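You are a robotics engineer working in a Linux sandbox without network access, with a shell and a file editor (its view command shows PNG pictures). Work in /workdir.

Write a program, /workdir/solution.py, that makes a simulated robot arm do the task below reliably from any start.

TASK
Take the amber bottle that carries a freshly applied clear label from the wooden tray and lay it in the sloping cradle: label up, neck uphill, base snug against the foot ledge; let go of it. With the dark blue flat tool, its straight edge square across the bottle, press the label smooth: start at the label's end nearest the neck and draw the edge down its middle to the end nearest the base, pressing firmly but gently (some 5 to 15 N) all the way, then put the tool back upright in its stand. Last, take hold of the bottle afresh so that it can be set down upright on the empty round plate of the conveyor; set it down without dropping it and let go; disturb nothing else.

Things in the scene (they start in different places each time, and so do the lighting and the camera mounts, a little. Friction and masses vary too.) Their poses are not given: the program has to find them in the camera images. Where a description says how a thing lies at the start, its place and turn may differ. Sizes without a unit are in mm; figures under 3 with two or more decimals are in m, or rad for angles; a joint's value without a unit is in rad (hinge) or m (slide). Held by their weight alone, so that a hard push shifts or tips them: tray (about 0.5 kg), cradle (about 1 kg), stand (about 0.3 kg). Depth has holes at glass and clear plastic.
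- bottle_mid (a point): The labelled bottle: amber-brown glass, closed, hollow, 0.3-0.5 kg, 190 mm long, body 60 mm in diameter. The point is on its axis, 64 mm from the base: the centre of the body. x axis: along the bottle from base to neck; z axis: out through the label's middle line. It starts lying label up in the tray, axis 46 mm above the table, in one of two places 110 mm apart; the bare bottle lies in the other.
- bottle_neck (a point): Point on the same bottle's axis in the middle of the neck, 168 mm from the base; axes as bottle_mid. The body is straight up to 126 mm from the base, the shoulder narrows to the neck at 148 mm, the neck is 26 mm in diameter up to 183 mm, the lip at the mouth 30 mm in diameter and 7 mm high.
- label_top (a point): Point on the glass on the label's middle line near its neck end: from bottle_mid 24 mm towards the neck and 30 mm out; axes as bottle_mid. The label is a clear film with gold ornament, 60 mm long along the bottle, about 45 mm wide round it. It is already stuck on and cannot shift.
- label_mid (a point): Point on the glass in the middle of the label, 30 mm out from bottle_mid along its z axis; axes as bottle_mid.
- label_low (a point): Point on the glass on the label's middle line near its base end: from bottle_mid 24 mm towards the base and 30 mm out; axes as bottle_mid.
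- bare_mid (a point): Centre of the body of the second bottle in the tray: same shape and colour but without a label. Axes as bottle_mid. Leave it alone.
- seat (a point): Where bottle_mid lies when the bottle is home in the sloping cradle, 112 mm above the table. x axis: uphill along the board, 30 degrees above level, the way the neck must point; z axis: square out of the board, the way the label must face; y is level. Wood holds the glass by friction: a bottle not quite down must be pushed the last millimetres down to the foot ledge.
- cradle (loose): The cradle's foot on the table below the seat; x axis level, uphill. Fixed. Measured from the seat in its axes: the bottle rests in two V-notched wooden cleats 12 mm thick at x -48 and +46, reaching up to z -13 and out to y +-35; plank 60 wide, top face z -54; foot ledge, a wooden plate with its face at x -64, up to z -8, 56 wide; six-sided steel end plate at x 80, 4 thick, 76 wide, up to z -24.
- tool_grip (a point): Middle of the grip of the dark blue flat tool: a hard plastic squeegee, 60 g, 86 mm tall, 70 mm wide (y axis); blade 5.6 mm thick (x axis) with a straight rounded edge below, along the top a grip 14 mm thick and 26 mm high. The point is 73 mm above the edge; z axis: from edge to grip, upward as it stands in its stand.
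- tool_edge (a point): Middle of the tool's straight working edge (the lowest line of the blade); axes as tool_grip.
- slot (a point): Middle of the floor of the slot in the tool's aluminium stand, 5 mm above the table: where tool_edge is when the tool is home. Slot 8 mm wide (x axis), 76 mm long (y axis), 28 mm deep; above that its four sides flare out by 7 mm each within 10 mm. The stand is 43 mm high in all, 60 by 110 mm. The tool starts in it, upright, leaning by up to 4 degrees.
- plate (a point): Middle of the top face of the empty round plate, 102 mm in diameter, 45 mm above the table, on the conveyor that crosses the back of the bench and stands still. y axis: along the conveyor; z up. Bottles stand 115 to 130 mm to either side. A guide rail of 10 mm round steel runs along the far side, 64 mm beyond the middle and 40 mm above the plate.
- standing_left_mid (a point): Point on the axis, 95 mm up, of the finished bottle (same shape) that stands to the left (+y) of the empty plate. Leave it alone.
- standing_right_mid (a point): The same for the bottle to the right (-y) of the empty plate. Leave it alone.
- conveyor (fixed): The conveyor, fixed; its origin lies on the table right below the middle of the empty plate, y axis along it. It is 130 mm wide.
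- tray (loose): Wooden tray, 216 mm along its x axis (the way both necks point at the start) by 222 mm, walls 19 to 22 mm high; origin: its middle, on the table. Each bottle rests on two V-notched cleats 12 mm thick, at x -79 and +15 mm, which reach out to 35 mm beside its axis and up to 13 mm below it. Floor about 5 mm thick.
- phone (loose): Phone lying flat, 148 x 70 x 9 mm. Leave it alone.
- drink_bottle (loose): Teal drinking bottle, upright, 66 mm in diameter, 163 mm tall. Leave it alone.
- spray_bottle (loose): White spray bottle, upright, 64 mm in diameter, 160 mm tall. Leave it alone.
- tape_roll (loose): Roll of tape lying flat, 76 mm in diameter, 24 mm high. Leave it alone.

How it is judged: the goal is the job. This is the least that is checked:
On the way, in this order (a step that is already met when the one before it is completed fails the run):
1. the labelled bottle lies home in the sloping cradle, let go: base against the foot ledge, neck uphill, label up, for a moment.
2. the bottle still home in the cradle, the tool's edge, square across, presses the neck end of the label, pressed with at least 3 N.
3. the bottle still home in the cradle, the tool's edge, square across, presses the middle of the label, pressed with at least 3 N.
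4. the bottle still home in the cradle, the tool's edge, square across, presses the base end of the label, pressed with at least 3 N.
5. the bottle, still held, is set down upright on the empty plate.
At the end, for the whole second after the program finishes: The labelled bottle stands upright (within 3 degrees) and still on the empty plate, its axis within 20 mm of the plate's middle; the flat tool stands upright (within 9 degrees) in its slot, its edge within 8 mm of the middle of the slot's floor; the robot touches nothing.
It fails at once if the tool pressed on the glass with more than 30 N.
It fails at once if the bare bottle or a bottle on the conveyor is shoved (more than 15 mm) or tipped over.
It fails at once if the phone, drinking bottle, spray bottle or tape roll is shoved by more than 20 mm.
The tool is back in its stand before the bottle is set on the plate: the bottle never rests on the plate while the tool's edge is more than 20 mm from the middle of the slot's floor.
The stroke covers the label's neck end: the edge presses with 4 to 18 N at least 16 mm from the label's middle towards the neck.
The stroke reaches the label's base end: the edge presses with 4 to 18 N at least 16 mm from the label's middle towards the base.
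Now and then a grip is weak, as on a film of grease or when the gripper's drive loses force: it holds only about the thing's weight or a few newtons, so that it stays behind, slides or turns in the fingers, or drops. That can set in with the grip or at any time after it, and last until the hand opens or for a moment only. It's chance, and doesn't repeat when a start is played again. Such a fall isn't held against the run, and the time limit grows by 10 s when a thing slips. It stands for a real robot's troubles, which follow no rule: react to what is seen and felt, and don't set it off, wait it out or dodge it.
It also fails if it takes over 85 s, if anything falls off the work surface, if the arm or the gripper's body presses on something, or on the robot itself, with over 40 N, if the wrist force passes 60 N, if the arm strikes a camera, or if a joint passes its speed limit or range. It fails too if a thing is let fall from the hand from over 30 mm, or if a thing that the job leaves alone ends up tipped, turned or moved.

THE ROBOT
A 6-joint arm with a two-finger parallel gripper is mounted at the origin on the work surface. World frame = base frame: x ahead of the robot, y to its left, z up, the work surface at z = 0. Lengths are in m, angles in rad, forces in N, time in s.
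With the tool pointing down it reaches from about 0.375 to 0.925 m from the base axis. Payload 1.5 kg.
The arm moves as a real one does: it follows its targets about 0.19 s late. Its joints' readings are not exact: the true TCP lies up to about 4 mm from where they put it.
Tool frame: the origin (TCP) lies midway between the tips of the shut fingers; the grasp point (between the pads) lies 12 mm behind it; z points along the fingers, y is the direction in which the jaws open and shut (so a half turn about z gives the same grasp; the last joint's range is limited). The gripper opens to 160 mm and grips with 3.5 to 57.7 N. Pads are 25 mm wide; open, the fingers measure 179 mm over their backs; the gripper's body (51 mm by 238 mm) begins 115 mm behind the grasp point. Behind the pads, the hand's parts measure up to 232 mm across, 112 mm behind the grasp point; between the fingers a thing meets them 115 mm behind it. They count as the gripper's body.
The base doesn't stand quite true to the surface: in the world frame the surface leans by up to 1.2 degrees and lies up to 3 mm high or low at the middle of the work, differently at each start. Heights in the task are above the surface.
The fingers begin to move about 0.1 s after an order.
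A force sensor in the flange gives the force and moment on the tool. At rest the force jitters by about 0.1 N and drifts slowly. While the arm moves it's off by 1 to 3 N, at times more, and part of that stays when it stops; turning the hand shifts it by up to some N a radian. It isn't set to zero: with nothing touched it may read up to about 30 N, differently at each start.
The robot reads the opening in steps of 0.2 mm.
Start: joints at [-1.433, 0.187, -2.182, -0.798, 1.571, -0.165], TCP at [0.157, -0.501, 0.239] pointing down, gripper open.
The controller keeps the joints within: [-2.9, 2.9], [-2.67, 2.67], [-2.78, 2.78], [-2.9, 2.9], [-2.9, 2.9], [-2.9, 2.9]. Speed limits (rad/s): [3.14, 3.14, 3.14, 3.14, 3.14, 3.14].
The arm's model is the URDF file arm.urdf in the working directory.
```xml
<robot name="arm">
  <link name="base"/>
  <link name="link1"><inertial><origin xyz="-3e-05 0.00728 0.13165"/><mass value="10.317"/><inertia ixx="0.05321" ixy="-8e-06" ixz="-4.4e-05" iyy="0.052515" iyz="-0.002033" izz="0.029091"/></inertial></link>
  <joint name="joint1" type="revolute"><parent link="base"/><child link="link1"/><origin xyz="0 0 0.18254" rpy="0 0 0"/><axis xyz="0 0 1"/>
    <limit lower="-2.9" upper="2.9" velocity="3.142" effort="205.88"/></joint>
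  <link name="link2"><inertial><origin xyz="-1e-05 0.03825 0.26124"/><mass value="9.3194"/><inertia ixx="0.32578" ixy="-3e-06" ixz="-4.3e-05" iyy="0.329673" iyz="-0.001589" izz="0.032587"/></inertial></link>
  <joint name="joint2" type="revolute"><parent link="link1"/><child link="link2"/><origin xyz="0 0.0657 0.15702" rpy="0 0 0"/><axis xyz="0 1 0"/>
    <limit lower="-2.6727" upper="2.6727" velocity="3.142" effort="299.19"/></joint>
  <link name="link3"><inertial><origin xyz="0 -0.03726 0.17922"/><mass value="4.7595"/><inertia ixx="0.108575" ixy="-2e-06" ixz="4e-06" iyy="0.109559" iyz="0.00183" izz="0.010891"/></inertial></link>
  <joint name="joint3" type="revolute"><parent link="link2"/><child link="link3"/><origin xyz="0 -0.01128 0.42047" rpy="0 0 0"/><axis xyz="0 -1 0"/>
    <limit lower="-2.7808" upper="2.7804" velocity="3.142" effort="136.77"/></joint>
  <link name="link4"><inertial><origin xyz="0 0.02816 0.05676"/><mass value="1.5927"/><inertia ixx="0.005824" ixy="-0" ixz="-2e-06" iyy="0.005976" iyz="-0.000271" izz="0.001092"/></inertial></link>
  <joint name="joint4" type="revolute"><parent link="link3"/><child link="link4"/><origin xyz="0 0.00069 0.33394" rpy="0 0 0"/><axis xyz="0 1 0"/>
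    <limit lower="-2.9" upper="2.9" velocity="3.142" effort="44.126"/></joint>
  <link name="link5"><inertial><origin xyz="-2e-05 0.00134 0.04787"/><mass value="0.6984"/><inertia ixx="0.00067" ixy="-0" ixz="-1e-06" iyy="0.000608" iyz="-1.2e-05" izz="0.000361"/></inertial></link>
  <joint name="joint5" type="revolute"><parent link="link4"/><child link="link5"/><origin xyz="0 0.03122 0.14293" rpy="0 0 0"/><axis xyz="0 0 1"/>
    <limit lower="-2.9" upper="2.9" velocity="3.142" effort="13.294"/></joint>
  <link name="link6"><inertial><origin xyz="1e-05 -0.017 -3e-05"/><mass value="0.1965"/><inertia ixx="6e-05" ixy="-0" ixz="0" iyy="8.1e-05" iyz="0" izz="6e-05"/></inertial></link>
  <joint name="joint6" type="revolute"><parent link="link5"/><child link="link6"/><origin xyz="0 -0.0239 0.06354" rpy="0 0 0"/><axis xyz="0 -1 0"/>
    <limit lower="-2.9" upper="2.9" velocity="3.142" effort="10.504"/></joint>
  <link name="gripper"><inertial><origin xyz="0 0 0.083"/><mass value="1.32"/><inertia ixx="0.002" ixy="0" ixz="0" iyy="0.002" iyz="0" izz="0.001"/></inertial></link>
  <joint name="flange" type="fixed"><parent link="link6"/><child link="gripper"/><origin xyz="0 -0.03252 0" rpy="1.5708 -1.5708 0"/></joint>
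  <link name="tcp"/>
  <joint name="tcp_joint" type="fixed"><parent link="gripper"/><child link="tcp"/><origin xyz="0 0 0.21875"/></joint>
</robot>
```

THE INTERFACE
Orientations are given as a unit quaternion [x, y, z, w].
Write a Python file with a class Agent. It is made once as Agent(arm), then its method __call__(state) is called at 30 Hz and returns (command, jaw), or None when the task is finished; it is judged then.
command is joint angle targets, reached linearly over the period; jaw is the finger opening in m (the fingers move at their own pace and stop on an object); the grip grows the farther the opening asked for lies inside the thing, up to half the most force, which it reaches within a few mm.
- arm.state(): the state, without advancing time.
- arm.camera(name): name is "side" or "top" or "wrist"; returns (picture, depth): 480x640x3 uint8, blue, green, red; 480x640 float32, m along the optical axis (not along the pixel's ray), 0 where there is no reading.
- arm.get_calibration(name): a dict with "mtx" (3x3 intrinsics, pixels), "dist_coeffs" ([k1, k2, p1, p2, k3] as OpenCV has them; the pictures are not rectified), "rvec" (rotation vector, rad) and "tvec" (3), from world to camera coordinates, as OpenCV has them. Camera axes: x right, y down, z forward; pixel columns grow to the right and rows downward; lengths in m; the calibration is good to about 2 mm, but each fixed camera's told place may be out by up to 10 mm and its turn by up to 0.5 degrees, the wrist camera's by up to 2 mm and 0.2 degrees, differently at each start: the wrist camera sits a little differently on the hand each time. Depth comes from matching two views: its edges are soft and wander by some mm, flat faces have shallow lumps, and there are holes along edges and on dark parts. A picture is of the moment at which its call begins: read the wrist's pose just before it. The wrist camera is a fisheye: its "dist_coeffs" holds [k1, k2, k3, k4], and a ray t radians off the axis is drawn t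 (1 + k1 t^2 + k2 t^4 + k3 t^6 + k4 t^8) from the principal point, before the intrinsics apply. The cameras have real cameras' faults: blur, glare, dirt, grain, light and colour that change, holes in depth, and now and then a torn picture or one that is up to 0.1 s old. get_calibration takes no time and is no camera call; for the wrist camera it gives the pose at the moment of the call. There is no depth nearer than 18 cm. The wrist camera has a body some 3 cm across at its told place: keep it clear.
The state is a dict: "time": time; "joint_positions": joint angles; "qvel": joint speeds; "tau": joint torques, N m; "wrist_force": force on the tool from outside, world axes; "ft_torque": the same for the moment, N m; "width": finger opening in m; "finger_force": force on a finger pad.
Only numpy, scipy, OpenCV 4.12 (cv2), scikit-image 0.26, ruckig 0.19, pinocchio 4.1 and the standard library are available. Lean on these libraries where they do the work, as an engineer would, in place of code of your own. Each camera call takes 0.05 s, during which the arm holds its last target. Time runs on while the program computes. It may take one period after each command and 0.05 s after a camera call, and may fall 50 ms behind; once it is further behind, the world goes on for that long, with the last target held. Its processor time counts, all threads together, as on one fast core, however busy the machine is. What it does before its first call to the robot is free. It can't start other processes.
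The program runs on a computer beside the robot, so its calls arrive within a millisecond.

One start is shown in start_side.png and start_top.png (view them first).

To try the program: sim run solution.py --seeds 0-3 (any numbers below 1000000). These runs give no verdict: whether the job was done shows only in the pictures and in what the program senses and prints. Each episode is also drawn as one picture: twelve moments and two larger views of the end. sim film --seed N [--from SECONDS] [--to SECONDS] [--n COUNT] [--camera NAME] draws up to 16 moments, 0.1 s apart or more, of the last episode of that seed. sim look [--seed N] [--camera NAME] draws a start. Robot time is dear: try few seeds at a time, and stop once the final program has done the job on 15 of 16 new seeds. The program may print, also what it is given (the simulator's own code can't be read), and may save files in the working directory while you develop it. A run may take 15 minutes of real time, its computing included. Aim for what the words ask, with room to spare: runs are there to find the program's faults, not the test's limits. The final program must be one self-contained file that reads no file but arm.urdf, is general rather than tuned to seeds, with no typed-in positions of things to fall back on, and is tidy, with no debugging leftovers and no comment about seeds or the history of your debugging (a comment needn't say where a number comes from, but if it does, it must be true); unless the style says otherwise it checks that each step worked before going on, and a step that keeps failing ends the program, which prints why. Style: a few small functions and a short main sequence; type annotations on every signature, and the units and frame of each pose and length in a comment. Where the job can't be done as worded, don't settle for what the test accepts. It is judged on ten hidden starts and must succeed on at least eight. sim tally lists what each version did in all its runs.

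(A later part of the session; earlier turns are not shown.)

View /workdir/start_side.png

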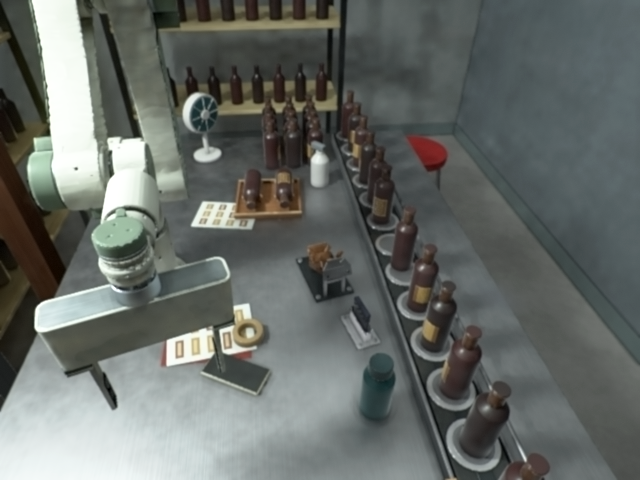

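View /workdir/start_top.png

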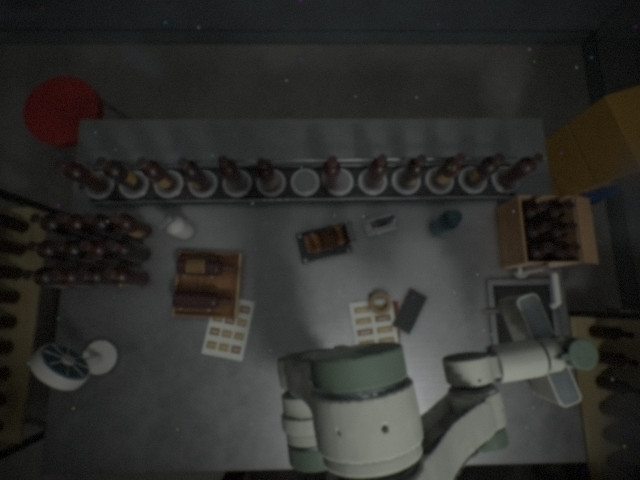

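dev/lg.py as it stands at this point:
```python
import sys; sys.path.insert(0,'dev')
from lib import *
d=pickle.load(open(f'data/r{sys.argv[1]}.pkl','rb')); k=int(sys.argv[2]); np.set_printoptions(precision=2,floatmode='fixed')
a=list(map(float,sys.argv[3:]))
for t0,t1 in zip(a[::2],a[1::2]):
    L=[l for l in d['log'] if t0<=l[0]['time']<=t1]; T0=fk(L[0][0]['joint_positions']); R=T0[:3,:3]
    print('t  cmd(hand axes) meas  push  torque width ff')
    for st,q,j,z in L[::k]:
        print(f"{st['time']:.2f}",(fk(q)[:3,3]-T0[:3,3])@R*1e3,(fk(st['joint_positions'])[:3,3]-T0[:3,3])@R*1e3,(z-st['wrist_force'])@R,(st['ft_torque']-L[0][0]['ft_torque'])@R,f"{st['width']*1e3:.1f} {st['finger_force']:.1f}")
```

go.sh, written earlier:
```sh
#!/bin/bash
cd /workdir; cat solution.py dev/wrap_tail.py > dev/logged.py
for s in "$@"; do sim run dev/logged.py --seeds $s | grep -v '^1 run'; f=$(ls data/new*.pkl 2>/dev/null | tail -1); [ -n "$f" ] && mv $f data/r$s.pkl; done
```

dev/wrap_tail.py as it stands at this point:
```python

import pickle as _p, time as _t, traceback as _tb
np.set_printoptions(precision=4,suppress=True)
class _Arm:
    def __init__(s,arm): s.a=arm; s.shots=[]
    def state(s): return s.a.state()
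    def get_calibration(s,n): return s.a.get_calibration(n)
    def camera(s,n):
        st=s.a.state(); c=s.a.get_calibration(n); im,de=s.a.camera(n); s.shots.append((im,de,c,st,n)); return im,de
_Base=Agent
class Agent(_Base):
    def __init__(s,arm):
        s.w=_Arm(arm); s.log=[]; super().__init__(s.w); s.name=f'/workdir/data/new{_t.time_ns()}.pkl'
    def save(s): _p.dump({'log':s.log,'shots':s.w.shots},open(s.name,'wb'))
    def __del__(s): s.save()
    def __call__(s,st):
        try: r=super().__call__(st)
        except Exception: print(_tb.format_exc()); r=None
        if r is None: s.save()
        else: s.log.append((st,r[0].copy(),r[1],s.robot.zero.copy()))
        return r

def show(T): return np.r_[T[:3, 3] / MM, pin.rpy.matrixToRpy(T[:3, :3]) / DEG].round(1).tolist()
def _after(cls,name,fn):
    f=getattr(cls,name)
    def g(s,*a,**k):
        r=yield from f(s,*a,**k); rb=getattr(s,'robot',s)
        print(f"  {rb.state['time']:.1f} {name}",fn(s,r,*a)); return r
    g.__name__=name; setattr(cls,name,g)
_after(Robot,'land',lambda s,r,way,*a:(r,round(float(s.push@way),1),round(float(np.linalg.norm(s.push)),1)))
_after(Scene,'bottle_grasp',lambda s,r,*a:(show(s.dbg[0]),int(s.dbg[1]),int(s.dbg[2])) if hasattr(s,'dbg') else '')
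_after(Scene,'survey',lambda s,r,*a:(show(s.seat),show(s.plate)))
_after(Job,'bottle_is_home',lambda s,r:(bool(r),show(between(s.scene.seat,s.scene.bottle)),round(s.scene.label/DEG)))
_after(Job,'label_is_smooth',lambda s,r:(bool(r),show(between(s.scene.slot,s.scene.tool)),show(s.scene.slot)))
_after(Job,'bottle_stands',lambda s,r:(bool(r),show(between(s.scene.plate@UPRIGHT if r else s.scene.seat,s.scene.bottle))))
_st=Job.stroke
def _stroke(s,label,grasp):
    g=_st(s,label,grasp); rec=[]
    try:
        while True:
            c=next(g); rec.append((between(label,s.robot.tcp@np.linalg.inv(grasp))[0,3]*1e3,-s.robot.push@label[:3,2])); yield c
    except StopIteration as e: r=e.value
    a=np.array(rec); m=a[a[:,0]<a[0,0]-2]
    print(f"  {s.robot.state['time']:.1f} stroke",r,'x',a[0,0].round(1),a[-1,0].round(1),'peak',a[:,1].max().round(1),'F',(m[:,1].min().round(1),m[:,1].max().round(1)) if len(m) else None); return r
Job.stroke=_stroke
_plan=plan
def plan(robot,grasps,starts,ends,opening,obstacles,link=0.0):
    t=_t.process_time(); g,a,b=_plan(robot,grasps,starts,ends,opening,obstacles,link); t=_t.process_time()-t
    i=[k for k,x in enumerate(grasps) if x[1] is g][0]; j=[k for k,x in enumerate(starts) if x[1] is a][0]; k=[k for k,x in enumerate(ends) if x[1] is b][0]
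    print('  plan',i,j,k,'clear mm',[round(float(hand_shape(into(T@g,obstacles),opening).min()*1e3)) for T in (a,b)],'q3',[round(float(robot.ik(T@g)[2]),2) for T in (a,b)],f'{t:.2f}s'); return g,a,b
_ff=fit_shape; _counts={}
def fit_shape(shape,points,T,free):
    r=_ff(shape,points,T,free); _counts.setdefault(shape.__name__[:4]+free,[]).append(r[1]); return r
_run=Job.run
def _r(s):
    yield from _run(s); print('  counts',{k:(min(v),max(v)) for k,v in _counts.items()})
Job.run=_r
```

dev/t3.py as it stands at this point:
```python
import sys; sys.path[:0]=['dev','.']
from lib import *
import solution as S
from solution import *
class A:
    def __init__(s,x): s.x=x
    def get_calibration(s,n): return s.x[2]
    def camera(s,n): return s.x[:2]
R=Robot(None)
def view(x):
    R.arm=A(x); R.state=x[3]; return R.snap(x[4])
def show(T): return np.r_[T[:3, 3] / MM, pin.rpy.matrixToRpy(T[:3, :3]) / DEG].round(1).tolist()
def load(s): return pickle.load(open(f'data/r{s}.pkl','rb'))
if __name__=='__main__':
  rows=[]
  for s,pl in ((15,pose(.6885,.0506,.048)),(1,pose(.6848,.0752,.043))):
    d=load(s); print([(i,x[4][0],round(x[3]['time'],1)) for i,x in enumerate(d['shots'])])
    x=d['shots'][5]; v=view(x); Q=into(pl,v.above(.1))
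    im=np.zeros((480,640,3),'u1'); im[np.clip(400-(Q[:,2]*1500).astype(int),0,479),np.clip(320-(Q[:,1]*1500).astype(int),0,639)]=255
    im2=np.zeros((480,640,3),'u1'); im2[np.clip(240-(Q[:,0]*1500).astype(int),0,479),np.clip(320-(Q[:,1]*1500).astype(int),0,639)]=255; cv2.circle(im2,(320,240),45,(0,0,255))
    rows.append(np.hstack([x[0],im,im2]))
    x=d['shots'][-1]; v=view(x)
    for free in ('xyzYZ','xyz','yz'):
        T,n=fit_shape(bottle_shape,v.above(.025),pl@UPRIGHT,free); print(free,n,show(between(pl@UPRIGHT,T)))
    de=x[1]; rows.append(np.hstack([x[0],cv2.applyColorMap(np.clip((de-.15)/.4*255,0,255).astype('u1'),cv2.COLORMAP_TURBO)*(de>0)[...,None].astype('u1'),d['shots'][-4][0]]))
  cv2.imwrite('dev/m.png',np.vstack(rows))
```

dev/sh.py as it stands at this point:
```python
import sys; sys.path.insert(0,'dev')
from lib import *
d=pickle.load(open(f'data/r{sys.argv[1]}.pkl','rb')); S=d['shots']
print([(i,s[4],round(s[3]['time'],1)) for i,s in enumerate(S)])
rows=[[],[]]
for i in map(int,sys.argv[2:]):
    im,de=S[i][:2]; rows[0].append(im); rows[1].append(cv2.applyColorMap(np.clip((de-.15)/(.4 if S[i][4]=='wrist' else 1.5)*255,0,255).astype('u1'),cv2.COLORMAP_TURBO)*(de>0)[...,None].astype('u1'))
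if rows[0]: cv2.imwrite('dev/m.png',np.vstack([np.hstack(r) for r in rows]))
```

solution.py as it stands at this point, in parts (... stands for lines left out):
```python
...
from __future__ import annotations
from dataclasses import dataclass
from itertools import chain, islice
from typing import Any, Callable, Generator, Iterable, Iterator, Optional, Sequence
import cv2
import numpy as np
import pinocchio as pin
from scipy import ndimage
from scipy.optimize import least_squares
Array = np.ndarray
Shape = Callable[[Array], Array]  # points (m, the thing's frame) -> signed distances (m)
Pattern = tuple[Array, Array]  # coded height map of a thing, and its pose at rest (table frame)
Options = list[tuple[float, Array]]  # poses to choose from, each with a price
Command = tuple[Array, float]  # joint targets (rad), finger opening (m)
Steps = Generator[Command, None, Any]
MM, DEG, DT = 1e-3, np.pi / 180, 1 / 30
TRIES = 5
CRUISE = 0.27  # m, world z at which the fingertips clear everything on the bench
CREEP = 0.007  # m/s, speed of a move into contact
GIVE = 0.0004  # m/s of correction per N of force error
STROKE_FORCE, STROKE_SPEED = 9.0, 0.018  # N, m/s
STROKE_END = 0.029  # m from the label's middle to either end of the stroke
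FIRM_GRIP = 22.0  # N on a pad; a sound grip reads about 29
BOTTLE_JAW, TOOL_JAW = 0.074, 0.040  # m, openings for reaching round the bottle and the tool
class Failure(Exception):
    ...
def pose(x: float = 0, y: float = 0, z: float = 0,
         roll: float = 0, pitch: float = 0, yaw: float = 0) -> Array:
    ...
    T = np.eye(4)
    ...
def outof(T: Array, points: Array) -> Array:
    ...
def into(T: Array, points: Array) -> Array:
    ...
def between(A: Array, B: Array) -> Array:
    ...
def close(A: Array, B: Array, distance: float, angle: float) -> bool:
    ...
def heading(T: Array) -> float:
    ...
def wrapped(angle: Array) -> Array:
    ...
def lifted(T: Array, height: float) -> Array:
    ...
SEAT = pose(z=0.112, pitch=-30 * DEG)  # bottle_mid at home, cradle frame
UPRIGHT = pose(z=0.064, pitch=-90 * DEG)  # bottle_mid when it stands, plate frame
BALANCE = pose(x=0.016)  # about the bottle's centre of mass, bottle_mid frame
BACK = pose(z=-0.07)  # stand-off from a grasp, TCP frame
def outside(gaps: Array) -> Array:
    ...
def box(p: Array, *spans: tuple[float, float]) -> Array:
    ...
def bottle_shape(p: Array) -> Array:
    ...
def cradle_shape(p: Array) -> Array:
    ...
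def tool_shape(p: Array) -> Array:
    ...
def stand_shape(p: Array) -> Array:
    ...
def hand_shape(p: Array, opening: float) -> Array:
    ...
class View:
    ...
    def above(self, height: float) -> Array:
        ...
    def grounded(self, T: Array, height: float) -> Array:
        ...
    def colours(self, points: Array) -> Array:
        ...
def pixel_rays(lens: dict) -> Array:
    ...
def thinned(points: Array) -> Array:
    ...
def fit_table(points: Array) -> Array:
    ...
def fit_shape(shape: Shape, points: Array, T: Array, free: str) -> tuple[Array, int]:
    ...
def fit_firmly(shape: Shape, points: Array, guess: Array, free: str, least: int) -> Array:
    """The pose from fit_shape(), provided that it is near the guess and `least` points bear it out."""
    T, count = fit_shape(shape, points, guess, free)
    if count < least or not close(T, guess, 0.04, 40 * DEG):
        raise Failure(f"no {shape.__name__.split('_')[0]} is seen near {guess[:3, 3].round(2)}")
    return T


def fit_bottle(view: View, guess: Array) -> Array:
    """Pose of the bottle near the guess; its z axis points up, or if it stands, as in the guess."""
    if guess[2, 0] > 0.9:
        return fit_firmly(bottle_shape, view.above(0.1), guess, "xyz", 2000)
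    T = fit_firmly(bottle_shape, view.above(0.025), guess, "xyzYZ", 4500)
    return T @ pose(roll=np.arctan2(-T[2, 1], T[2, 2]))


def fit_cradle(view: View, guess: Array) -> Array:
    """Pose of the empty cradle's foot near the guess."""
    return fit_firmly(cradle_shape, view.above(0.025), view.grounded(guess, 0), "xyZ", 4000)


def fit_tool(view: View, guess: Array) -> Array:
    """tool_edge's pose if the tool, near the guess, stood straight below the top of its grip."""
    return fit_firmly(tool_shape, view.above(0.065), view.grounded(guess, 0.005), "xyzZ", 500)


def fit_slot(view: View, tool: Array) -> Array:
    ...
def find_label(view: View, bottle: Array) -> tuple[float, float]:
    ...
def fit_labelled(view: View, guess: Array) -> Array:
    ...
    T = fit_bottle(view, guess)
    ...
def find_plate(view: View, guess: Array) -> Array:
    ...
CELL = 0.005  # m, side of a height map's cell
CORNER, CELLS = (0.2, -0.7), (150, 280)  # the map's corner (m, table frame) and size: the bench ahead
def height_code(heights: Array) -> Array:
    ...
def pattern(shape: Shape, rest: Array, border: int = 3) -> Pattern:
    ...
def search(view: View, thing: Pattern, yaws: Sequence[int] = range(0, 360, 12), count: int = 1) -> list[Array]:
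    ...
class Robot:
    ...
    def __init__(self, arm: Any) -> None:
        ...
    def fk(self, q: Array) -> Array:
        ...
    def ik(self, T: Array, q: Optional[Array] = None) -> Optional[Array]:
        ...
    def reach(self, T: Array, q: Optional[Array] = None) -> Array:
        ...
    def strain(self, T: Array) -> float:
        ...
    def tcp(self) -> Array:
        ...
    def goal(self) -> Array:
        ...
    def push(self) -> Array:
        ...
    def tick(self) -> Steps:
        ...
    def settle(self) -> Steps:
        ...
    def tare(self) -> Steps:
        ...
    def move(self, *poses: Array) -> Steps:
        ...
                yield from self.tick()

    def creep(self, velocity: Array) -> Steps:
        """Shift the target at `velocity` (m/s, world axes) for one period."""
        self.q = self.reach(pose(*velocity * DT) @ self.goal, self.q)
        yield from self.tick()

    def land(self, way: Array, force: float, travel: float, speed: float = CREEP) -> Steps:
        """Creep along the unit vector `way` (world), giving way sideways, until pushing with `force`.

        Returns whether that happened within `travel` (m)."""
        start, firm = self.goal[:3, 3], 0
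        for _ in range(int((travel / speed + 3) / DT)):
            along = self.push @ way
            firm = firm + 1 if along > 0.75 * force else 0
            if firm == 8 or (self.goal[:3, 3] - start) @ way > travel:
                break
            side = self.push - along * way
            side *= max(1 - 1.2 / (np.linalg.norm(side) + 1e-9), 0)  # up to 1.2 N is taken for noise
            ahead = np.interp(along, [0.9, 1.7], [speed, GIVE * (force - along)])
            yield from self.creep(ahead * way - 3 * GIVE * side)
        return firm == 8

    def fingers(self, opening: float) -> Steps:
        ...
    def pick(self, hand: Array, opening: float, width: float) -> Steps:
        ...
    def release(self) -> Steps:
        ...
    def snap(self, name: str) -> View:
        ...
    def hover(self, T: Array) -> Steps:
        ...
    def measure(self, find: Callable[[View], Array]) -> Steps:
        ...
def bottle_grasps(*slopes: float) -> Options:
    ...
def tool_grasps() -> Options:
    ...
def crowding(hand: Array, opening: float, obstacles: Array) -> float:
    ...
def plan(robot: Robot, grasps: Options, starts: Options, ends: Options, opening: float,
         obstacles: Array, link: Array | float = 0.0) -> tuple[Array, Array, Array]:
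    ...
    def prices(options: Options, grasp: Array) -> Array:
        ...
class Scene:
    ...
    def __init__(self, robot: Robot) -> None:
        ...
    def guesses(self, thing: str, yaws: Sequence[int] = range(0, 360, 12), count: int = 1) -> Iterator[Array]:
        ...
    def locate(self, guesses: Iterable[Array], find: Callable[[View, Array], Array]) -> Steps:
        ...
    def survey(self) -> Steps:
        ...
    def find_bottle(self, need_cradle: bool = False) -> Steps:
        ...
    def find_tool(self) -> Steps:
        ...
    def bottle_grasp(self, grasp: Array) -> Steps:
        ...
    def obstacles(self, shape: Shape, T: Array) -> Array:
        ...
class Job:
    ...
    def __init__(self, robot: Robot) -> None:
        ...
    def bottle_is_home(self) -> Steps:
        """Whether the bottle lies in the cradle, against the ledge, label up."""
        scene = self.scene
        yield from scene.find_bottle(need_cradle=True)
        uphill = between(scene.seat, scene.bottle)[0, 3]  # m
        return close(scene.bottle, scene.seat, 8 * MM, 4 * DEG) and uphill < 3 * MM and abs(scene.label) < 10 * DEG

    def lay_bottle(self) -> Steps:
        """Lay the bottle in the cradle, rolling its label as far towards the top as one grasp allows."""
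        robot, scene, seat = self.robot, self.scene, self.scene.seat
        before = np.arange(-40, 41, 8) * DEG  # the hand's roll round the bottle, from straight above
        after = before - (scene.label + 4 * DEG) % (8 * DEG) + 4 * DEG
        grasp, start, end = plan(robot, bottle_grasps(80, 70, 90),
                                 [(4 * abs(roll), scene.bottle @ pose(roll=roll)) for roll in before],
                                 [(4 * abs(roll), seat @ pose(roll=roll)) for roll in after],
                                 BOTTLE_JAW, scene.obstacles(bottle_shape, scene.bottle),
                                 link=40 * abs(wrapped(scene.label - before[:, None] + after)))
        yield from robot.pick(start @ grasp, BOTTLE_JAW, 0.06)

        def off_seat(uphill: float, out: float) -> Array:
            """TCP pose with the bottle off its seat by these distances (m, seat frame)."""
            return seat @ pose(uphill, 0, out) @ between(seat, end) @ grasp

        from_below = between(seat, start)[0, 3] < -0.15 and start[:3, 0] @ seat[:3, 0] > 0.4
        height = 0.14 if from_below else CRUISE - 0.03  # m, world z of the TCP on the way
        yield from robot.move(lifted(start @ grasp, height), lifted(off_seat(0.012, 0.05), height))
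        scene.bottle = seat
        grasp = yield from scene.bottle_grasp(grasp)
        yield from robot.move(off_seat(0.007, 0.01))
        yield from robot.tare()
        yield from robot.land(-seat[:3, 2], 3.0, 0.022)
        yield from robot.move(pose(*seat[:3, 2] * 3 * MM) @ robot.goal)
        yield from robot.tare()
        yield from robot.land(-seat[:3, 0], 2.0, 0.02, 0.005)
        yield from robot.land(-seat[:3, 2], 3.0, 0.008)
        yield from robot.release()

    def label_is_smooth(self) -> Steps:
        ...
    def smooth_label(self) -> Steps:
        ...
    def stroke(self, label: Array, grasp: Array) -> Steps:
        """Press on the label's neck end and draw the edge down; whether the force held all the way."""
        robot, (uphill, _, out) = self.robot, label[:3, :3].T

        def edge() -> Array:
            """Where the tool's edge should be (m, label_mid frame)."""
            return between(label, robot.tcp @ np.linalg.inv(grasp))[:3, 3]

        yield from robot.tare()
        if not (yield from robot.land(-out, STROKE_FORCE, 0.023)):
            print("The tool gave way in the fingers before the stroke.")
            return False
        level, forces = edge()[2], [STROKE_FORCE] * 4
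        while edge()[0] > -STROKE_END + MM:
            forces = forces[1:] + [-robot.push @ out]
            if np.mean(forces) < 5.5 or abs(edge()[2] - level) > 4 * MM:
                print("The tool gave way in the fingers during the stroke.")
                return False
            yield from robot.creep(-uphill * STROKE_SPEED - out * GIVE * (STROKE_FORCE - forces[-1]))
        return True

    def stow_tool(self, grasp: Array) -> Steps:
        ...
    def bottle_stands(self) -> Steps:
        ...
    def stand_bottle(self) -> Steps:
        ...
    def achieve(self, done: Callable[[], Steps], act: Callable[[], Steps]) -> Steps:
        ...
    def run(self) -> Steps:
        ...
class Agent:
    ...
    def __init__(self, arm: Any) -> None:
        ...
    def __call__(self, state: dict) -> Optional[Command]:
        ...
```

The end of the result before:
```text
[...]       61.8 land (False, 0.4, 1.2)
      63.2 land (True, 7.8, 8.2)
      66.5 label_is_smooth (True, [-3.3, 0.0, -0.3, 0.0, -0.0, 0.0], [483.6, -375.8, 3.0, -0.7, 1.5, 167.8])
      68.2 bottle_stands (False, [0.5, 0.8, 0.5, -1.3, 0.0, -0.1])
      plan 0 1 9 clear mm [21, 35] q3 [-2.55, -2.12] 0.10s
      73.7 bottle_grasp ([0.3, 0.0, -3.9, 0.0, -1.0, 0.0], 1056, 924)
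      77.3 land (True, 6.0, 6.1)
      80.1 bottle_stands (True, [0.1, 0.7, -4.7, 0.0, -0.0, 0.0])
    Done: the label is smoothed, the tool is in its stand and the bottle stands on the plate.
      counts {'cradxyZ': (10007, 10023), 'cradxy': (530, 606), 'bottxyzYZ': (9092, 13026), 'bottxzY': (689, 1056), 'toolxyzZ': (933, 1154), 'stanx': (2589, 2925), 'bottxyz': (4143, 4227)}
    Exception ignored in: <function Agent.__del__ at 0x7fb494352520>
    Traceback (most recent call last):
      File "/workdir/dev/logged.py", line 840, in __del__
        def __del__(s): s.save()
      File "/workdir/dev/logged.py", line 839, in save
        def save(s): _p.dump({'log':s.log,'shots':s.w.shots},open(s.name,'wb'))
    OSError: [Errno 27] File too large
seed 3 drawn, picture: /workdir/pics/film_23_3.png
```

```bash
cd /workdir; rm data/r1.pkl data/r3.pkl; python3 dev/lg.py 15 3 13.6 20.3; cat > dev/t5.py <<'E'
import sys; sys.path[:0]=['dev','.']
from t3 import *
for s in (0,4,7,8,9,10,11,12,13,14,15):
    d=load(s)['shots']; top=view(d[0]); 
    g=search(top,pattern(cradle_shape,pose()) if s==0 else P)[0] if (P:=globals().get('P') or pattern(cradle_shape,pose())) else 0
    v=view(d[2]); c=fit_cradle(v,g); seat=c@SEAT
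    def ratio(v,T): e=abs(bottle_shape(into(T,v.above(.025)))); return round((e<.002).sum()/(e<.012).sum(),2)
    e=ratio(v,fit_shape(bottle_shape,v.above(.025),seat,'xyzYZ')[0])
    for k in ((5,10) if s!=15 else (12,18)):
        v=view(d[k]); b=fit_bottle(v,seat); pts=v.above(.025); pts=pts[bottle_shape(into(b,pts))>.004]
        c2,n=fit_shape(cradle_shape,pts,v.grounded(c,0),'xy')
        print(s,'bottle',show(between(seat,b))[:3],'cradle moved',show(between(c,c2))[:3],n,'rel',show(between(c2@SEAT,b))[:3],'ratio',ratio(v,b),e)
E
python3 dev/t5.py
```

```text
t  cmd(hand axes) meas  push  torque width ff
13.62 [-0.11  0.42  0.60] [0.00 0.00 0.00] [ 0.63  1.26 -4.19] [0.00 0.00 0.00] 59.6 28.8
13.72 [-0.03  0.42  1.06] [-0.05  0.17  0.25] [-0.07  0.10  0.14] [-0.00 -0.02  0.01] 59.6 28.9
13.82 [0.09 0.42 1.75] [-0.06  0.20  0.42] [-0.22  0.22 -0.15] [-0.01 -0.02 -0.00] 59.6 28.8
13.93 [0.21 0.42 2.43] [0.04 0.25 0.92] [ 0.16 -0.19  0.17] [-0.01 -0.00 -0.00] 59.6 28.8
14.03 [0.33 0.42 3.12] [0.09 0.37 1.66] [ 0.18  0.02 -0.08] [-0.01 -0.03  0.00] 59.6 28.8
14.12 [0.45 0.42 3.81] [0.20 0.41 2.38] [ 0.21 -0.05 -0.05] [ 0.01 -0.01  0.01] 59.6 28.8
14.22 [0.57 0.42 4.50] [0.33 0.41 3.07] [-0.01 -0.30  0.05] [ 0.00 -0.01  0.01] 59.6 28.9
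14.32 [0.69 0.42 5.19] [0.44 0.40 3.74] [-0.10  0.22 -0.16] [-0.00 -0.01  0.00] 59.6 28.8
14.43 [0.82 0.43 5.88] [0.56 0.41 4.42] [0.17 0.23 0.19] [-0.00 -0.01  0.01] 59.6 28.9
14.53 [0.94 0.43 6.57] [0.68 0.40 5.10] [0.17 0.14 0.39] [ 0.00 -0.01 -0.01] 59.6 28.8
14.62 [1.06 0.43 7.26] [0.80 0.40 5.79] [0.60 0.06 0.34] [ 0.00  0.00 -0.00] 59.6 28.9
14.72 [1.18 0.43 7.95] [0.92 0.40 6.47] [0.10 0.09 0.44] [-0.00 -0.01 -0.01] 59.6 28.8
14.82 [1.30 0.43 8.64] [1.05 0.40 7.17] [0.12 0.32 0.63] [-0.01  0.00 -0.00] 59.6 28.9
14.93 [1.42 0.43 9.33] [1.18 0.39 7.85] [-0.12  0.32  0.36] [ 0.02  0.01 -0.01] 59.6 28.8
15.03 [ 1.54  0.43 10.02] [1.29 0.40 8.53] [-0.06  0.17  0.88] [ 0.01 -0.01  0.00] 59.6 28.9
15.12 [ 1.67  0.43 10.71] [1.41 0.41 9.23] [0.13 0.56 0.41] [ 0.00 -0.00 -0.01] 59.6 28.8
15.22 [ 1.79  0.44 11.40] [1.53 0.39 9.90] [0.23 0.22 0.56] [-0.03  0.00 -0.00] 59.6 28.9
15.32 [ 1.84  0.44 11.70] [ 1.51  0.25 10.45] [ 0.75 -0.19  1.99] [-0.11 -0.08  0.03] 59.6 28.8
15.43 [ 1.84  0.44 11.69] [ 1.44  0.19 10.98] [ 1.29 -0.31  3.75] [-0.23 -0.16  0.04] 59.6 28.8
15.53 [ 1.83  0.44 11.64] [ 1.58  0.11 11.24] [ 1.32 -0.34  4.12] [-0.18 -0.13  0.05] 59.6 28.9
15.62 [ 1.57  0.43 10.14] [ 1.63  0.10 11.32] [ 1.42 -0.19  4.14] [-0.15 -0.14  0.03] 59.6 28.8
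15.72 [1.31 0.43 8.67] [ 1.63  0.10 11.32] [1.49 0.02 4.08] [-0.12 -0.14  0.02] 59.6 28.8
15.82 [1.31 0.43 8.67] [ 1.81  0.45 10.59] [1.35 1.00 2.23] [ 0.11 -0.17 -0.03] 59.6 28.8
15.93 [1.31 0.43 8.67] [2.12 0.99 9.86] [0.25 0.46 0.56] [ 0.01 -0.05 -0.00] 59.6 28.9
16.02 [1.31 0.43 8.67] [2.00 1.06 9.45] [-0.27 -0.01  0.38] [ 0.00 -0.01  0.01] 59.6 28.9
16.12 [1.31 0.43 8.67] [1.75 1.01 9.21] [0.23 0.16 0.29] [-0.00 -0.01 -0.01] 59.6 28.8
16.23 [1.14 0.43 8.69] [1.54 0.99 9.09] [-0.05  0.18 -0.16] [ 0.00 -0.01 -0.00] 59.6 28.9
16.32 [0.65 0.43 8.78] [1.43 0.94 8.98] [ 0.06  0.04 -0.07] [-0.01  0.00 -0.01] 59.6 28.8
16.43 [0.16 0.43 8.87] [1.12 0.90 8.90] [-0.06 -0.23 -0.21] [ 0.02 -0.01  0.01] 59.6 28.8
16.52 [-0.34  0.43  8.95] [0.75 0.69 8.71] [-0.01 -0.47 -0.30] [ 0.00 -0.01 -0.00] 59.6 28.9
16.62 [-0.83  0.43  9.04] [0.36 0.47 8.53] [-0.34 -0.20 -0.08] [ 0.00 -0.01  0.02] 59.6 28.8
16.73 [-1.32  0.43  9.13] [-0.21  0.55  8.75] [-0.40  0.04 -0.10] [-0.00 -0.02  0.01] 59.6 28.9
16.82 [-1.81  0.43  9.21] [-0.78  0.63  9.02] [-0.42 -0.11  0.00] [-0.00 -0.02  0.02] 59.6 28.9
16.93 [-2.30  0.43  9.30] [-1.26  0.56  9.11] [-0.59  0.05 -0.27] [ 0.00 -0.02  0.00] 59.6 28.8
17.02 [-2.80  0.43  9.39] [-1.78  0.55  9.24] [-0.50  0.02 -0.03] [ 0.00 -0.02  0.00] 59.6 28.8
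17.12 [-3.29  0.43  9.47] [-2.27  0.52  9.32] [-0.55  0.02 -0.23] [-0.00 -0.01 -0.00] 59.6 28.9
17.23 [-3.78  0.43  9.56] [-2.75  0.41  9.38] [-0.37  0.05 -0.40] [-0.00 -0.01  0.00] 59.6 28.9
17.32 [-4.27  0.44  9.65] [-3.27  0.40  9.46] [-0.57  0.04 -0.52] [-0.01 -0.03  0.00] 59.6 28.9
17.43 [-4.77  0.44  9.73] [-3.77  0.40  9.56] [-0.58 -0.16 -0.62] [-0.02 -0.03  0.01] 59.6 28.8
17.52 [-5.26  0.44  9.82] [-4.27  0.38  9.63] [-0.57  0.17 -0.51] [-0.01 -0.01  0.01] 59.6 28.8
17.62 [-5.75  0.44  9.91] [-4.77  0.38  9.71] [-0.46 -0.28 -0.53] [-0.01 -0.01  0.01] 59.6 28.8
17.73 [-6.24  0.44  9.99] [-5.28  0.38  9.80] [-0.40 -0.09 -0.28] [-0.00 -0.01  0.00] 59.6 28.8
17.82 [-6.74  0.44 10.08] [-5.73  0.40  9.89] [-0.56 -0.10 -0.23] [-0.01 -0.01  0.00] 59.6 28.8
17.93 [-7.23  0.44 10.17] [-6.22  0.42  9.98] [-0.43 -0.19 -0.22] [ 0.01 -0.02  0.00] 59.6 28.9
18.02 [-7.72  0.44 10.25] [-6.69  0.41 10.06] [-0.03 -0.01  0.15] [ 0.00 -0.00  0.01] 59.6 28.9
18.12 [-8.21  0.44 10.34] [-7.18  0.43 10.16] [-0.51  0.02  0.12] [ 0.00 -0.01  0.01] 59.6 28.8
18.23 [-8.70  0.44 10.43] [-7.67  0.45 10.25] [-0.92 -0.07  0.04] [ 0.01 -0.00 -0.00] 59.6 28.9
18.32 [-9.20  0.44 10.51] [-8.15  0.45 10.34] [-0.67  0.14  0.36] [ 0.00 -0.01  0.01] 59.6 28.9
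18.43 [-9.67  0.44 10.60] [-8.39  0.45 10.40] [-0.99  0.13  0.13] [-0.03  0.10  0.01] 59.6 28.9
18.52 [-9.77  0.44 10.61] [-8.41  0.39 10.41] [-1.82  0.16  0.56] [-0.08  0.33 -0.00] 59.6 28.9
18.62 [-9.75  0.44 10.61] [-8.42  0.29 10.41] [-2.63 -0.29  0.90] [-0.12  0.55 -0.02] 59.6 28.9
18.73 [-9.59  0.46 10.82] [-8.42  0.28 10.42] [-3.24 -0.71  1.31] [-0.15  0.69 -0.03] 59.6 28.8
18.82 [-9.15  0.51 11.45] [-8.59  0.21 10.41] [-3.60 -0.59  1.39] [-0.15  0.78 -0.03] 59.6 28.8
18.93 [-8.77  0.55 11.98] [-9.08  0.00 10.55] [-3.25 -0.61  1.61] [-0.09  0.72 -0.02] 59.6 28.8
19.02 [-8.30  0.59 12.58] [-9.04 -0.17 10.88] [-3.93 -0.53  1.56] [-0.04  0.84  0.02] 59.6 28.8
19.12 [-7.85  0.63 13.21] [-8.94 -0.29 11.37] [-3.57 -0.64  1.31] [-0.00  0.80  0.04] 59.6 28.8
19.23 [-7.47  0.64 13.84] [-8.82 -0.28 12.07] [-3.12 -0.13  0.82] [0.06 0.62 0.06] 59.6 28.8
19.32 [-7.20  0.65 14.51] [-8.65  0.15 12.95] [-1.96 -0.27  0.82] [0.10 0.46 0.05] 59.6 28.8
19.43 [-7.03  0.66 15.19] [-8.46  0.57 13.83] [-1.36 -0.30  0.95] [0.06 0.33 0.04] 59.6 28.8
19.52 [-6.91  0.66 15.88] [-8.31  0.76 14.59] [-0.38 -0.02  0.51] [0.02 0.21 0.01] 59.6 28.8
19.62 [-6.82  0.70 16.32] [-8.21  0.89 15.27] [ 0.01 -1.99  3.18] [-0.37 -0.01  0.04] 59.6 28.9
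19.73 [-6.82  0.87 16.22] [-7.90  0.58 15.50] [ 0.63 -2.24  5.65] [-0.47 -0.10  0.02] 59.6 28.8
19.82 [-6.82  0.97 16.09] [-7.57  0.32 15.66] [ 0.87 -1.94  6.84] [-0.39 -0.17 -0.01] 59.6 28.9
19.93 [-6.82  0.97 16.09] [-7.39  0.24 15.71] [ 1.23 -0.95  5.79] [-0.23 -0.23 -0.01] 59.6 28.8
20.02 [-6.82  0.97 16.09] [-5.75  0.49 15.87] [-1.28  0.34  3.26] [-0.02  0.30 -0.02] 66.4 0.0
20.12 [-6.82  0.97 16.09] [-5.81  0.67 15.93] [-0.85  0.09  3.57] [-0.02  0.30 -0.02] 73.0 0.0
20.23 [-6.82  0.97 16.09] [-6.12  0.76 15.98] [-0.60  0.05  3.19] [-0.01  0.28 -0.02] 74.0 0.0
0 bottle [-1.3, 1.4, 1.7] cradle moved [1.2, 1.7, 0.6] 757 rel [-2.7, -0.3, 1.9] ratio 0.99 0.44
0 bottle [-0.4, 1.7, 1.0] cradle moved [-2.0, 2.6, 0.4] 811 rel [1.1, -0.8, -0.3] ratio 0.99 0.44
4 bottle [-1.5, 1.0, 2.1] cradle moved [1.1, 0.9, 0.4] 747 rel [-2.7, 0.2, 2.3] ratio 0.99 0.44
4 bottle [-1.3, 1.1, 1.7] cradle moved [1.4, 1.1, 0.2] 753 rel [-2.5, 0.0, 2.2] ratio 0.99 0.44
7 bottle [-0.8, 1.7, 1.7] cradle moved [-2.2, 2.9, 0.3] 726 rel [0.9, -1.1, 0.3] ratio 0.99 0.43
7 bottle [0.4, 2.3, 1.0] cradle moved [-0.9, 3.0, 0.4] 734 rel [1.1, -0.6, 0.3] ratio 0.99 0.43
8 bottle [-0.6, 1.6, 1.0] cradle moved [-1.6, 1.6, 0.3] 811 rel [0.7, 0.0, -0.0] ratio 0.99 0.44
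8 bottle [-0.9, 0.9, 0.7] cradle moved [-2.0, 2.4, -0.2] 787 rel [1.0, -1.6, -0.1] ratio 0.99 0.44
9 bottle [-1.5, 0.5, 1.1] cradle moved [1.3, 1.3, 0.1] 781 rel [-2.7, -0.7, 1.6] ratio 0.99 0.45
9 bottle [-1.3, 0.7, 1.0] cradle moved [1.9, 1.1, 0.2] 790 rel [-3.0, -0.4, 1.8] ratio 0.99 0.45
10 bottle [-1.5, 1.8, 2.4] cradle moved [1.2, 1.0, 0.6] 664 rel [-2.9, 0.9, 2.6] ratio 0.99 0.43
10 bottle [-1.1, 1.6, 1.9] cradle moved [-2.4, 1.3, 0.3] 756 rel [0.9, 0.4, 0.4] ratio 0.99 0.43
11 bottle [-0.5, 0.7, 1.5] cradle moved [-2.0, 1.3, 0.2] 767 rel [1.2, -0.5, 0.3] ratio 0.99 0.44
11 bottle [-0.2, 0.9, 1.4] cradle moved [-1.7, 0.7, 0.2] 799 rel [1.2, 0.2, 0.4] ratio 0.99 0.44
12 bottle [-1.4, 1.5, 2.4] cradle moved [1.1, 2.3, 1.0] 772 rel [-2.8, -0.7, 2.1] ratio 0.99 0.44
12 bottle [-1.6, 1.0, 1.8] cradle moved [1.3, 0.6, 0.4] 755 rel [-2.9, 0.5, 2.1] ratio 0.99 0.44
13 bottle [-0.7, 0.3, 1.6] cradle moved [-2.2, 1.1, 0.2] 795 rel [1.1, -0.7, 0.3] ratio 0.99 0.44
13 bottle [0.7, 0.7, 0.7] cradle moved [-0.2, 1.2, 0.0] 791 rel [0.8, -0.4, 0.5] ratio 0.99 0.44
14 bottle [-1.0, 1.0, 1.6] cradle moved [1.4, 0.6, 0.3] 748 rel [-2.3, 0.5, 2.1] ratio 0.99 0.44
14 bottle [1.0, 1.6, 0.6] cradle moved [-0.7, 2.3, 0.2] 764 rel [1.5, -0.7, 0.0] ratio 0.99 0.44
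15 bottle [1.6, 2.8, -1.1] cradle moved [0.6, 2.8, -0.5] 630 rel [1.1, 0.3, -0.2] ratio 0.99 0.42
15 bottle [1.7, 2.8, -1.3] cradle moved [0.7, 4.0, -0.5] 670 rel [1.0, -0.8, -0.3] ratio 0.99 0.42
```

```bash
cd /workdir; python3 - <<'E'
s=open('solution.py').read()
def rep(a,b):
    global s
    assert s.count(a)==1,a
    s=s.replace(a,b)
rep('''    if count < least or not close(T, guess, 0.04, 40 * DEG):''','''    around = (abs(shape(into(T, points[::8]))) < 0.01).sum() * 8
    if count < max(least, 0.7 * around) or not close(T, guess, 0.04, 40 * DEG):''')
rep('"xyzYZ", 4500','"xyzYZ", 3000')
rep('''def fit_tool(''','''def fit_seat(view: View, seat: Array, bottle: Array) -> Array:
    """The seat's pose, brought up to date from what shows of the cradle beside the bottle lying in it."""
    points = view.above(0.025)
    points = points[np.linalg.norm(points - seat[:3, 3], axis=1) < 0.12]
    # Starting downhill makes the fit settle on the outer face of the thin end plate.
    guess = view.grounded(seat @ np.linalg.inv(SEAT), 0) @ pose(x=-0.008)
    cradle, count = fit_shape(cradle_shape, points[bottle_shape(into(bottle, points)) > 0.004], guess, "xy")
    return cradle @ SEAT if count > 150 else seat


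def fit_tool(''')
rep('''        uphill = between(scene.seat''','''        if close(scene.bottle, scene.seat, 0.02, 15 * DEG):
            scene.seat = fit_seat(scene.view, scene.seat, scene.bottle)
        uphill = between(scene.seat''')
rep("8 * MM, 4 * DEG) and uphill < 3 * MM","6 * MM, 4 * DEG) and uphill < 2.5 * MM")
rep('''        yield from robot.move(off_seat(0.007, 0.01))
        yield from robot.tare()
        yield from robot.land(-seat[:3, 2], 3.0, 0.022)
        yield from robot.move(pose(*seat[:3, 2] * 3 * MM) @ robot.goal)
        yield from robot.tare()
        yield from robot.land(-seat[:3, 0], 2.0, 0.02, 0.005)
        yield from robot.land(-seat[:3, 2], 3.0, 0.008)
''','''        yield from robot.move(off_seat(0.007, 0.01))
        yield from robot.tare()
        uphill, _, out = seat[:3, :3].T
        yield from robot.land(-uphill, 2.0, 0.018, 0.005)  # the ledge first, or the shoulder meets the end plate
        yield from robot.land(-out, 3.0, 0.02, 0.006, lean=-1.8 * uphill)
''')
rep('''speed: float = CREEP) -> Steps:
        """Creep along the unit vector `way` (world), giving way sideways, until pushing with `force`.

        Returns whether that happened within `travel` (m)."""''','''speed: float = CREEP,
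             lean: Array | float = 0.0) -> Steps:
        """Creep along the unit vector `way` (world) until pushing with `force`; False after `travel` (m).

        Sideways the hand gives way, so as to push with no more than `lean` (N, world axes)."""''')
rep('''self.push - along * way
            side *= max(1 - 1.2 / (np.linalg.norm(side) + 1e-9), 0)  # up to 1.2 N is taken for noise''','''self.push - along * way - lean
            side *= max(1 - 1 / (np.linalg.norm(side) + 1e-9), 0)  # up to 1 N is taken for noise''')
rep('''        if not (yield from robot.land(-out, STROKE_FORCE, 0.023)):
            print("The tool gave way in the fingers before the stroke.")''','''        if robot.state["finger_force"] < FIRM_GRIP or not (yield from robot.land(-out, STROKE_FORCE, 0.022)):
            print("The tool is not held firmly enough to press with.")''')
open('solution.py','w').write(s)
s=open('dev/wrap_tail.py').read()
rep("    def save(s): _p.dump({'log':s.log,'shots':s.w.shots},open(s.name,'wb'))\n    def __del__(s): s.save()\n","""    def save(s):
        if s.log is None: return
        sh=[(cv2.imencode('.jpg',a,[1,95])[1],cv2.imencode('.png',(np.minimum(b,6)*1e4).astype('u2'))[1],c,d,e) for a,b,c,d,e in s.w.shots]
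        _p.dump({'log':s.log,'z':sh},open(s.name,'wb')); s.log=None
    def __del__(s): s.save()
""")
rep("(m[:,1].min().round(1),m[:,1].max().round(1))","(round(float(m[:,1].min()),1),round(float(m[:,1].max()),1))")
rep("    a=np.array(rec);","    a=np.array(rec or [(0,0)]);")
open('dev/wrap_tail.py','w').write(s)
open('dev/lib.py','a').write('''
def load(s):
    d=pickle.load(open(f'/workdir/data/r{s}.pkl','rb'))
    if 'z' in d: d['shots']=[(cv2.imdecode(a,1),cv2.imdecode(b,-1).astype('f4')/1e4,c,e,f) for a,b,c,e,f in d['z']]
    return d
''')
E
sed -i "s/^def load(s).*//" dev/t3.py; sed -i "s/d=pickle.load(open(f'data\/r{sys.argv\[1\]}.pkl','rb'))/d=load(sys.argv[1])/" dev/sh.py
cat > dev/t5.py <<'E'
import sys; sys.path[:0]=['dev','.']
from t3 import *
P=pattern(cradle_shape,pose())
for s in (0,4,7,8,9,10,11,12,13,14,15):
    d=load(s)['shots']; top=view(d[0]); g=search(top,P)[0]
    v=view(d[2]); c=fit_cradle(v,g); seat=c@SEAT; pts=v.above(.025); e=abs(cradle_shape(into(c,pts))); o=[round((e<.003).sum()/(e<.01).sum(),2)]
    for k in ((5,10) if s!=15 else (12,18)):
        v=view(d[k]); b=fit_bottle(v,seat); o+=[show(between(fit_seat(v,seat@pose(dx),b),b))[:2] for dx in (-.004,.004)]
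    print(s,o)
E
python3 dev/t5.py; dev/go.sh 1 16 17| cut -c1-200
```

```text
0 [np.float64(0.99), [1.0, -1.2], [1.0, -1.2], [1.1, -0.8], [1.1, -0.8]]
4 [np.float64(0.99), [1.0, -0.3], [1.0, -0.3], [1.2, -0.7], [1.2, -0.7]]
7 [np.float64(0.99), [0.9, -1.1], [0.9, -1.1], [1.1, -0.6], [1.1, -0.6]]
8 [np.float64(0.99), [0.7, 0.0], [0.7, 0.0], [1.0, -1.6], [1.0, -1.6]]
9 [np.float64(0.99), [1.1, -1.5], [1.1, -1.5], [0.7, -1.3], [0.7, -1.3]]
10 [np.float64(0.99), [0.8, -0.2], [0.8, -0.2], [0.9, 0.4], [0.9, 0.4]]
11 [np.float64(0.99), [1.2, -0.5], [1.2, -0.5], [1.2, 0.2], [1.2, 0.2]]
12 [np.float64(0.99), [0.9, -0.4], [0.9, -0.4], [0.8, 0.2], [0.8, 0.2]]
13 [np.float64(0.99), [1.1, -0.7], [1.1, -0.7], [0.8, -0.4], [-2.8, 0.2]]
14 [np.float64(0.99), [1.4, -0.0], [1.4, -0.0], [1.5, -0.7], [-2.2, -0.1]]
15 [np.float64(0.99), [1.1, 0.3], [-2.7, -0.3], [1.0, -0.8], [-2.6, -0.8]]
seed 1: ran (57.74 s, 1.91 s of it while the program computed)
  peaks (forces smoothed over 0.04 s; joint_speed as a share of its limit): {'wrist_N': 9.44, 'joint_speed': 0.72}
  printed:
      6.9 survey ([512.8, -66.1, 112.6, -0.7, -30.0, -101.2], [684.1, 75.4, 42.8, 0.2, 0.7, -0.0])
      7.6 bottle_is_home (False, [-257.6, -108.0, 71.9, 5.6, 29.8, 9.9], -2)
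      plan 0 5 5 clear mm [11, 12] q3 [-2.45, -2.33] 0.08s
      12.6 bottle_grasp ([0.8, -0.0, 1.2, 0.0, 0.1, 0.0], 623, 588)
      15.8 land (True, 2.5, 2.6)
      17.9 land (True, 7.9, 8.5)
      20.0 bottle_is_home (True, [-2.5, -0.4, 2.6, 0.7, -0.0, 0.0], 1)
      21.6 label_is_smooth (False, [1.6, -0.0, -0.2, 0.0, 0.0, 0.0], [546.7, -278.8, 4.8, 0.2, 0.4, 26.7])
      plan 0 0 1 clear mm [21, 59] q3 [-2.03, -2.18] 0.03s
      30.6 land (True, 7.9, 8.0)
      34.2 stroke True x 27.7 -27.7 peak 10.3 F (8.0, 9.3)
      39.5 land (False, 0.0, 0.9)
      40.9 land (True, 7.2, 7.5)
      43.2 label_is_smooth (True, [2.6, -0.0, -0.2, -0.0, -0.0, 0.0], [546.4, -276.8, 5.2, 0.3, 0.5, 27.1])
      44.4 bottle_stands (False, [-1.5, -2.4, 2.6, 0.8, -0.2, 0.2])
      plan 0 3 13 clear mm [33, 11] q3 [-2.32, -2.09] 0.12s
      49.7 bottle_grasp ([1.9, -0.0, -4.8, 0.0, -1.8, 0.0], 855, 691)
      53.4 land (True, 6.0, 6.2)
      56.2 bottle_stands (True, [0.5, -3.6, -2.8, 12.0, -0.0, 0.0])
    Done: the label is smoothed, the tool is in its stand and the bottle stands on the plate.
      counts {'cradxyZ': (9658, 9877), 'cradxy': (567, 681), 'bottxyzYZ': (8143, 12709), 'bottxzY': (363, 855), 'toolxyzZ': (1051, 1089), 'stanx': (2700, 3005), 'bottxyz': (3706, 3877)}
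seed 1 drawn, picture: /workdir/pics/film_24_1.png
seed 16: ran (57.67 s, 1.93 s of it while the program computed)
  peaks (forces smoothed over 0.04 s; joint_speed as a share of its limit): {'wrist_N': 9.99, 'joint_speed': 0.73}
  printed:
      7.0 survey ([469.2, -52.7, 117.6, 0.1, -30.4, -83.7], [685.5, -19.9, 49.8, -0.3, -0.1, 0.0])
      7.8 bottle_is_home (False, [-283.4, 65.2, 87.0, -3.1, 30.2, -5.9], 0)
      plan 0 5 5 clear mm [11, 12] q3 [-2.28, -2.51] 0.09s
      12.8 bottle_grasp ([0.3, 0.0, 1.6, 0.0, 1.0, 0.0], 667, 665)
      15.6 land (True, 3.6, 3.7)
      17.2 land (True, 8.3, 8.5)
      19.2 bottle_is_home (True, [-2.6, 0.9, 2.3, -0.1, 0.1, -0.1], 2)
      21.2 label_is_smooth (False, [1.1, 0.0, -0.3, 0.0, 0.0, 0.0], [516.6, -413.7, 13.1, -0.5, -0.1, 14.5])
      plan 0 0 1 clear mm [21, 59] q3 [-1.89, -2.49] 0.02s
      30.2 land (True, 7.5, 7.8)
      33.8 stroke True x 28.1 -27.6 peak 10.2 F (7.6, 9.6)
      39.3 land (False, 0.2, 0.5)
      40.8 land (True, 6.8, 7.0)
      43.0 label_is_smooth (True, [2.4, 0.0, -0.3, 0.0, 0.0, 0.0], [514.5, -410.2, 13.4, -0.5, 0.0, 13.4])
      44.5 bottle_stands (False, [-0.3, 0.2, 1.7, -0.2, -0.1, -0.2])
      plan 0 3 9 clear mm [34, 9] q3 [-2.36, -2.1] 0.10s
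      49.9 bottle_grasp ([-1.4, 0.0, 0.2, 0.0, 0.0, 0.0], 967, 951)
      53.3 land (True, 5.8, 6.0)
      56.1 bottle_stands (True, [0.6, -0.5, -3.3, 0.0, 0.0, 0.0])
    Done: the label is smoothed, the tool is in its stand and the bottle stands on the plate.
      counts {'cradxyZ': (9889, 9891), 'cradxy': (641, 710), 'bottxyzYZ': (7886, 13336), 'bottxzY': (332, 967), 'toolxyzZ': (1096, 1189), 'stanx': (2769, 3153), 'bottxyz': (3601, 3701)}
seed 16 drawn, picture: /workdir/pics/film_25_16.png
seed 17: ran (57.32 s, 2.05 s of it while the program computed)
  peaks (forces smoothed over 0.04 s; joint_speed as a share of its limit): {'wrist_N': 10.9, 'joint_speed': 0.73}
  printed:
      6.0 survey ([449.7, 29.6, 115.9, 0.5, -28.9, -95.6], [693.2, -69.8, 48.8, 1.0, -0.6, -0.0])
      6.8 bottle_is_home (False, [-310.0, -121.6, 102.8, 10.1, 28.5, 22.1], 3)
      plan 0 5 5 clear mm [10, 14] q3 [-2.45, -2.45] 0.07s
      11.9 bottle_grasp ([-0.2, 0.0, 0.1, 0.0, 0.1, 0.0], 510, 508)
      15.0 land (True, 2.4, 2.5)
      16.8 land (True, 6.1, 6.8)
      18.9 bottle_is_home (True, [-3.0, -0.7, 2.9, -0.3, 0.0, 0.2], -1)
      22.1 label_is_smooth (False, [-0.3, -0.0, -0.2, 0.0, 0.0, -0.0], [520.4, -281.1, 4.1, -1.1, 0.2, 160.6])
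      plan 1 0 0 clear mm [25, 86] q3 [-2.11, -2.28] 0.02s
      30.1 land (True, 7.4, 7.5)
      33.6 stroke True x 27.7 -27.4 peak 11.4 F (7.5, 9.3)
      39.1 land (False, 0.9, 1.0)
      40.6 land (True, 7.8, 8.0)
      43.1 label_is_smooth (True, [-2.6, 0.0, -0.1, -0.0, 0.0, 0.0], [519.0, -282.1, 4.1, -1.1, 0.2, 161.5])
      44.6 bottle_stands (False, [-2.9, -0.3, 2.7, -0.4, 0.0, 0.0])
      plan 0 3 9 clear mm [33, 10] q3 [-2.55, -2.07] 0.12s
      49.4 bottle_grasp ([-0.9, -0.0, -6.0, -0.0, -3.9, 0.0], 894, 747)
      53.0 land (True, 6.0, 6.1)
      55.7 bottle_stands (True, [0.4, -1.2, -3.6, 0.0, 0.0, 0.0])
    Done: the label is smoothed, the tool is in its stand and the bottle stands on the plate.
      counts {'cradxyZ': (10217, 10490), 'cradxy': (516, 642), 'bottxyzYZ': (8699, 12989), 'bottxzY': (297, 894), 'toolxyzZ': (931, 1071), 'stanx': (2634, 2789), 'bottxyz': (3890, 3921)}
seed 17 drawn, picture: /workdir/pics/film_26_17.png
```

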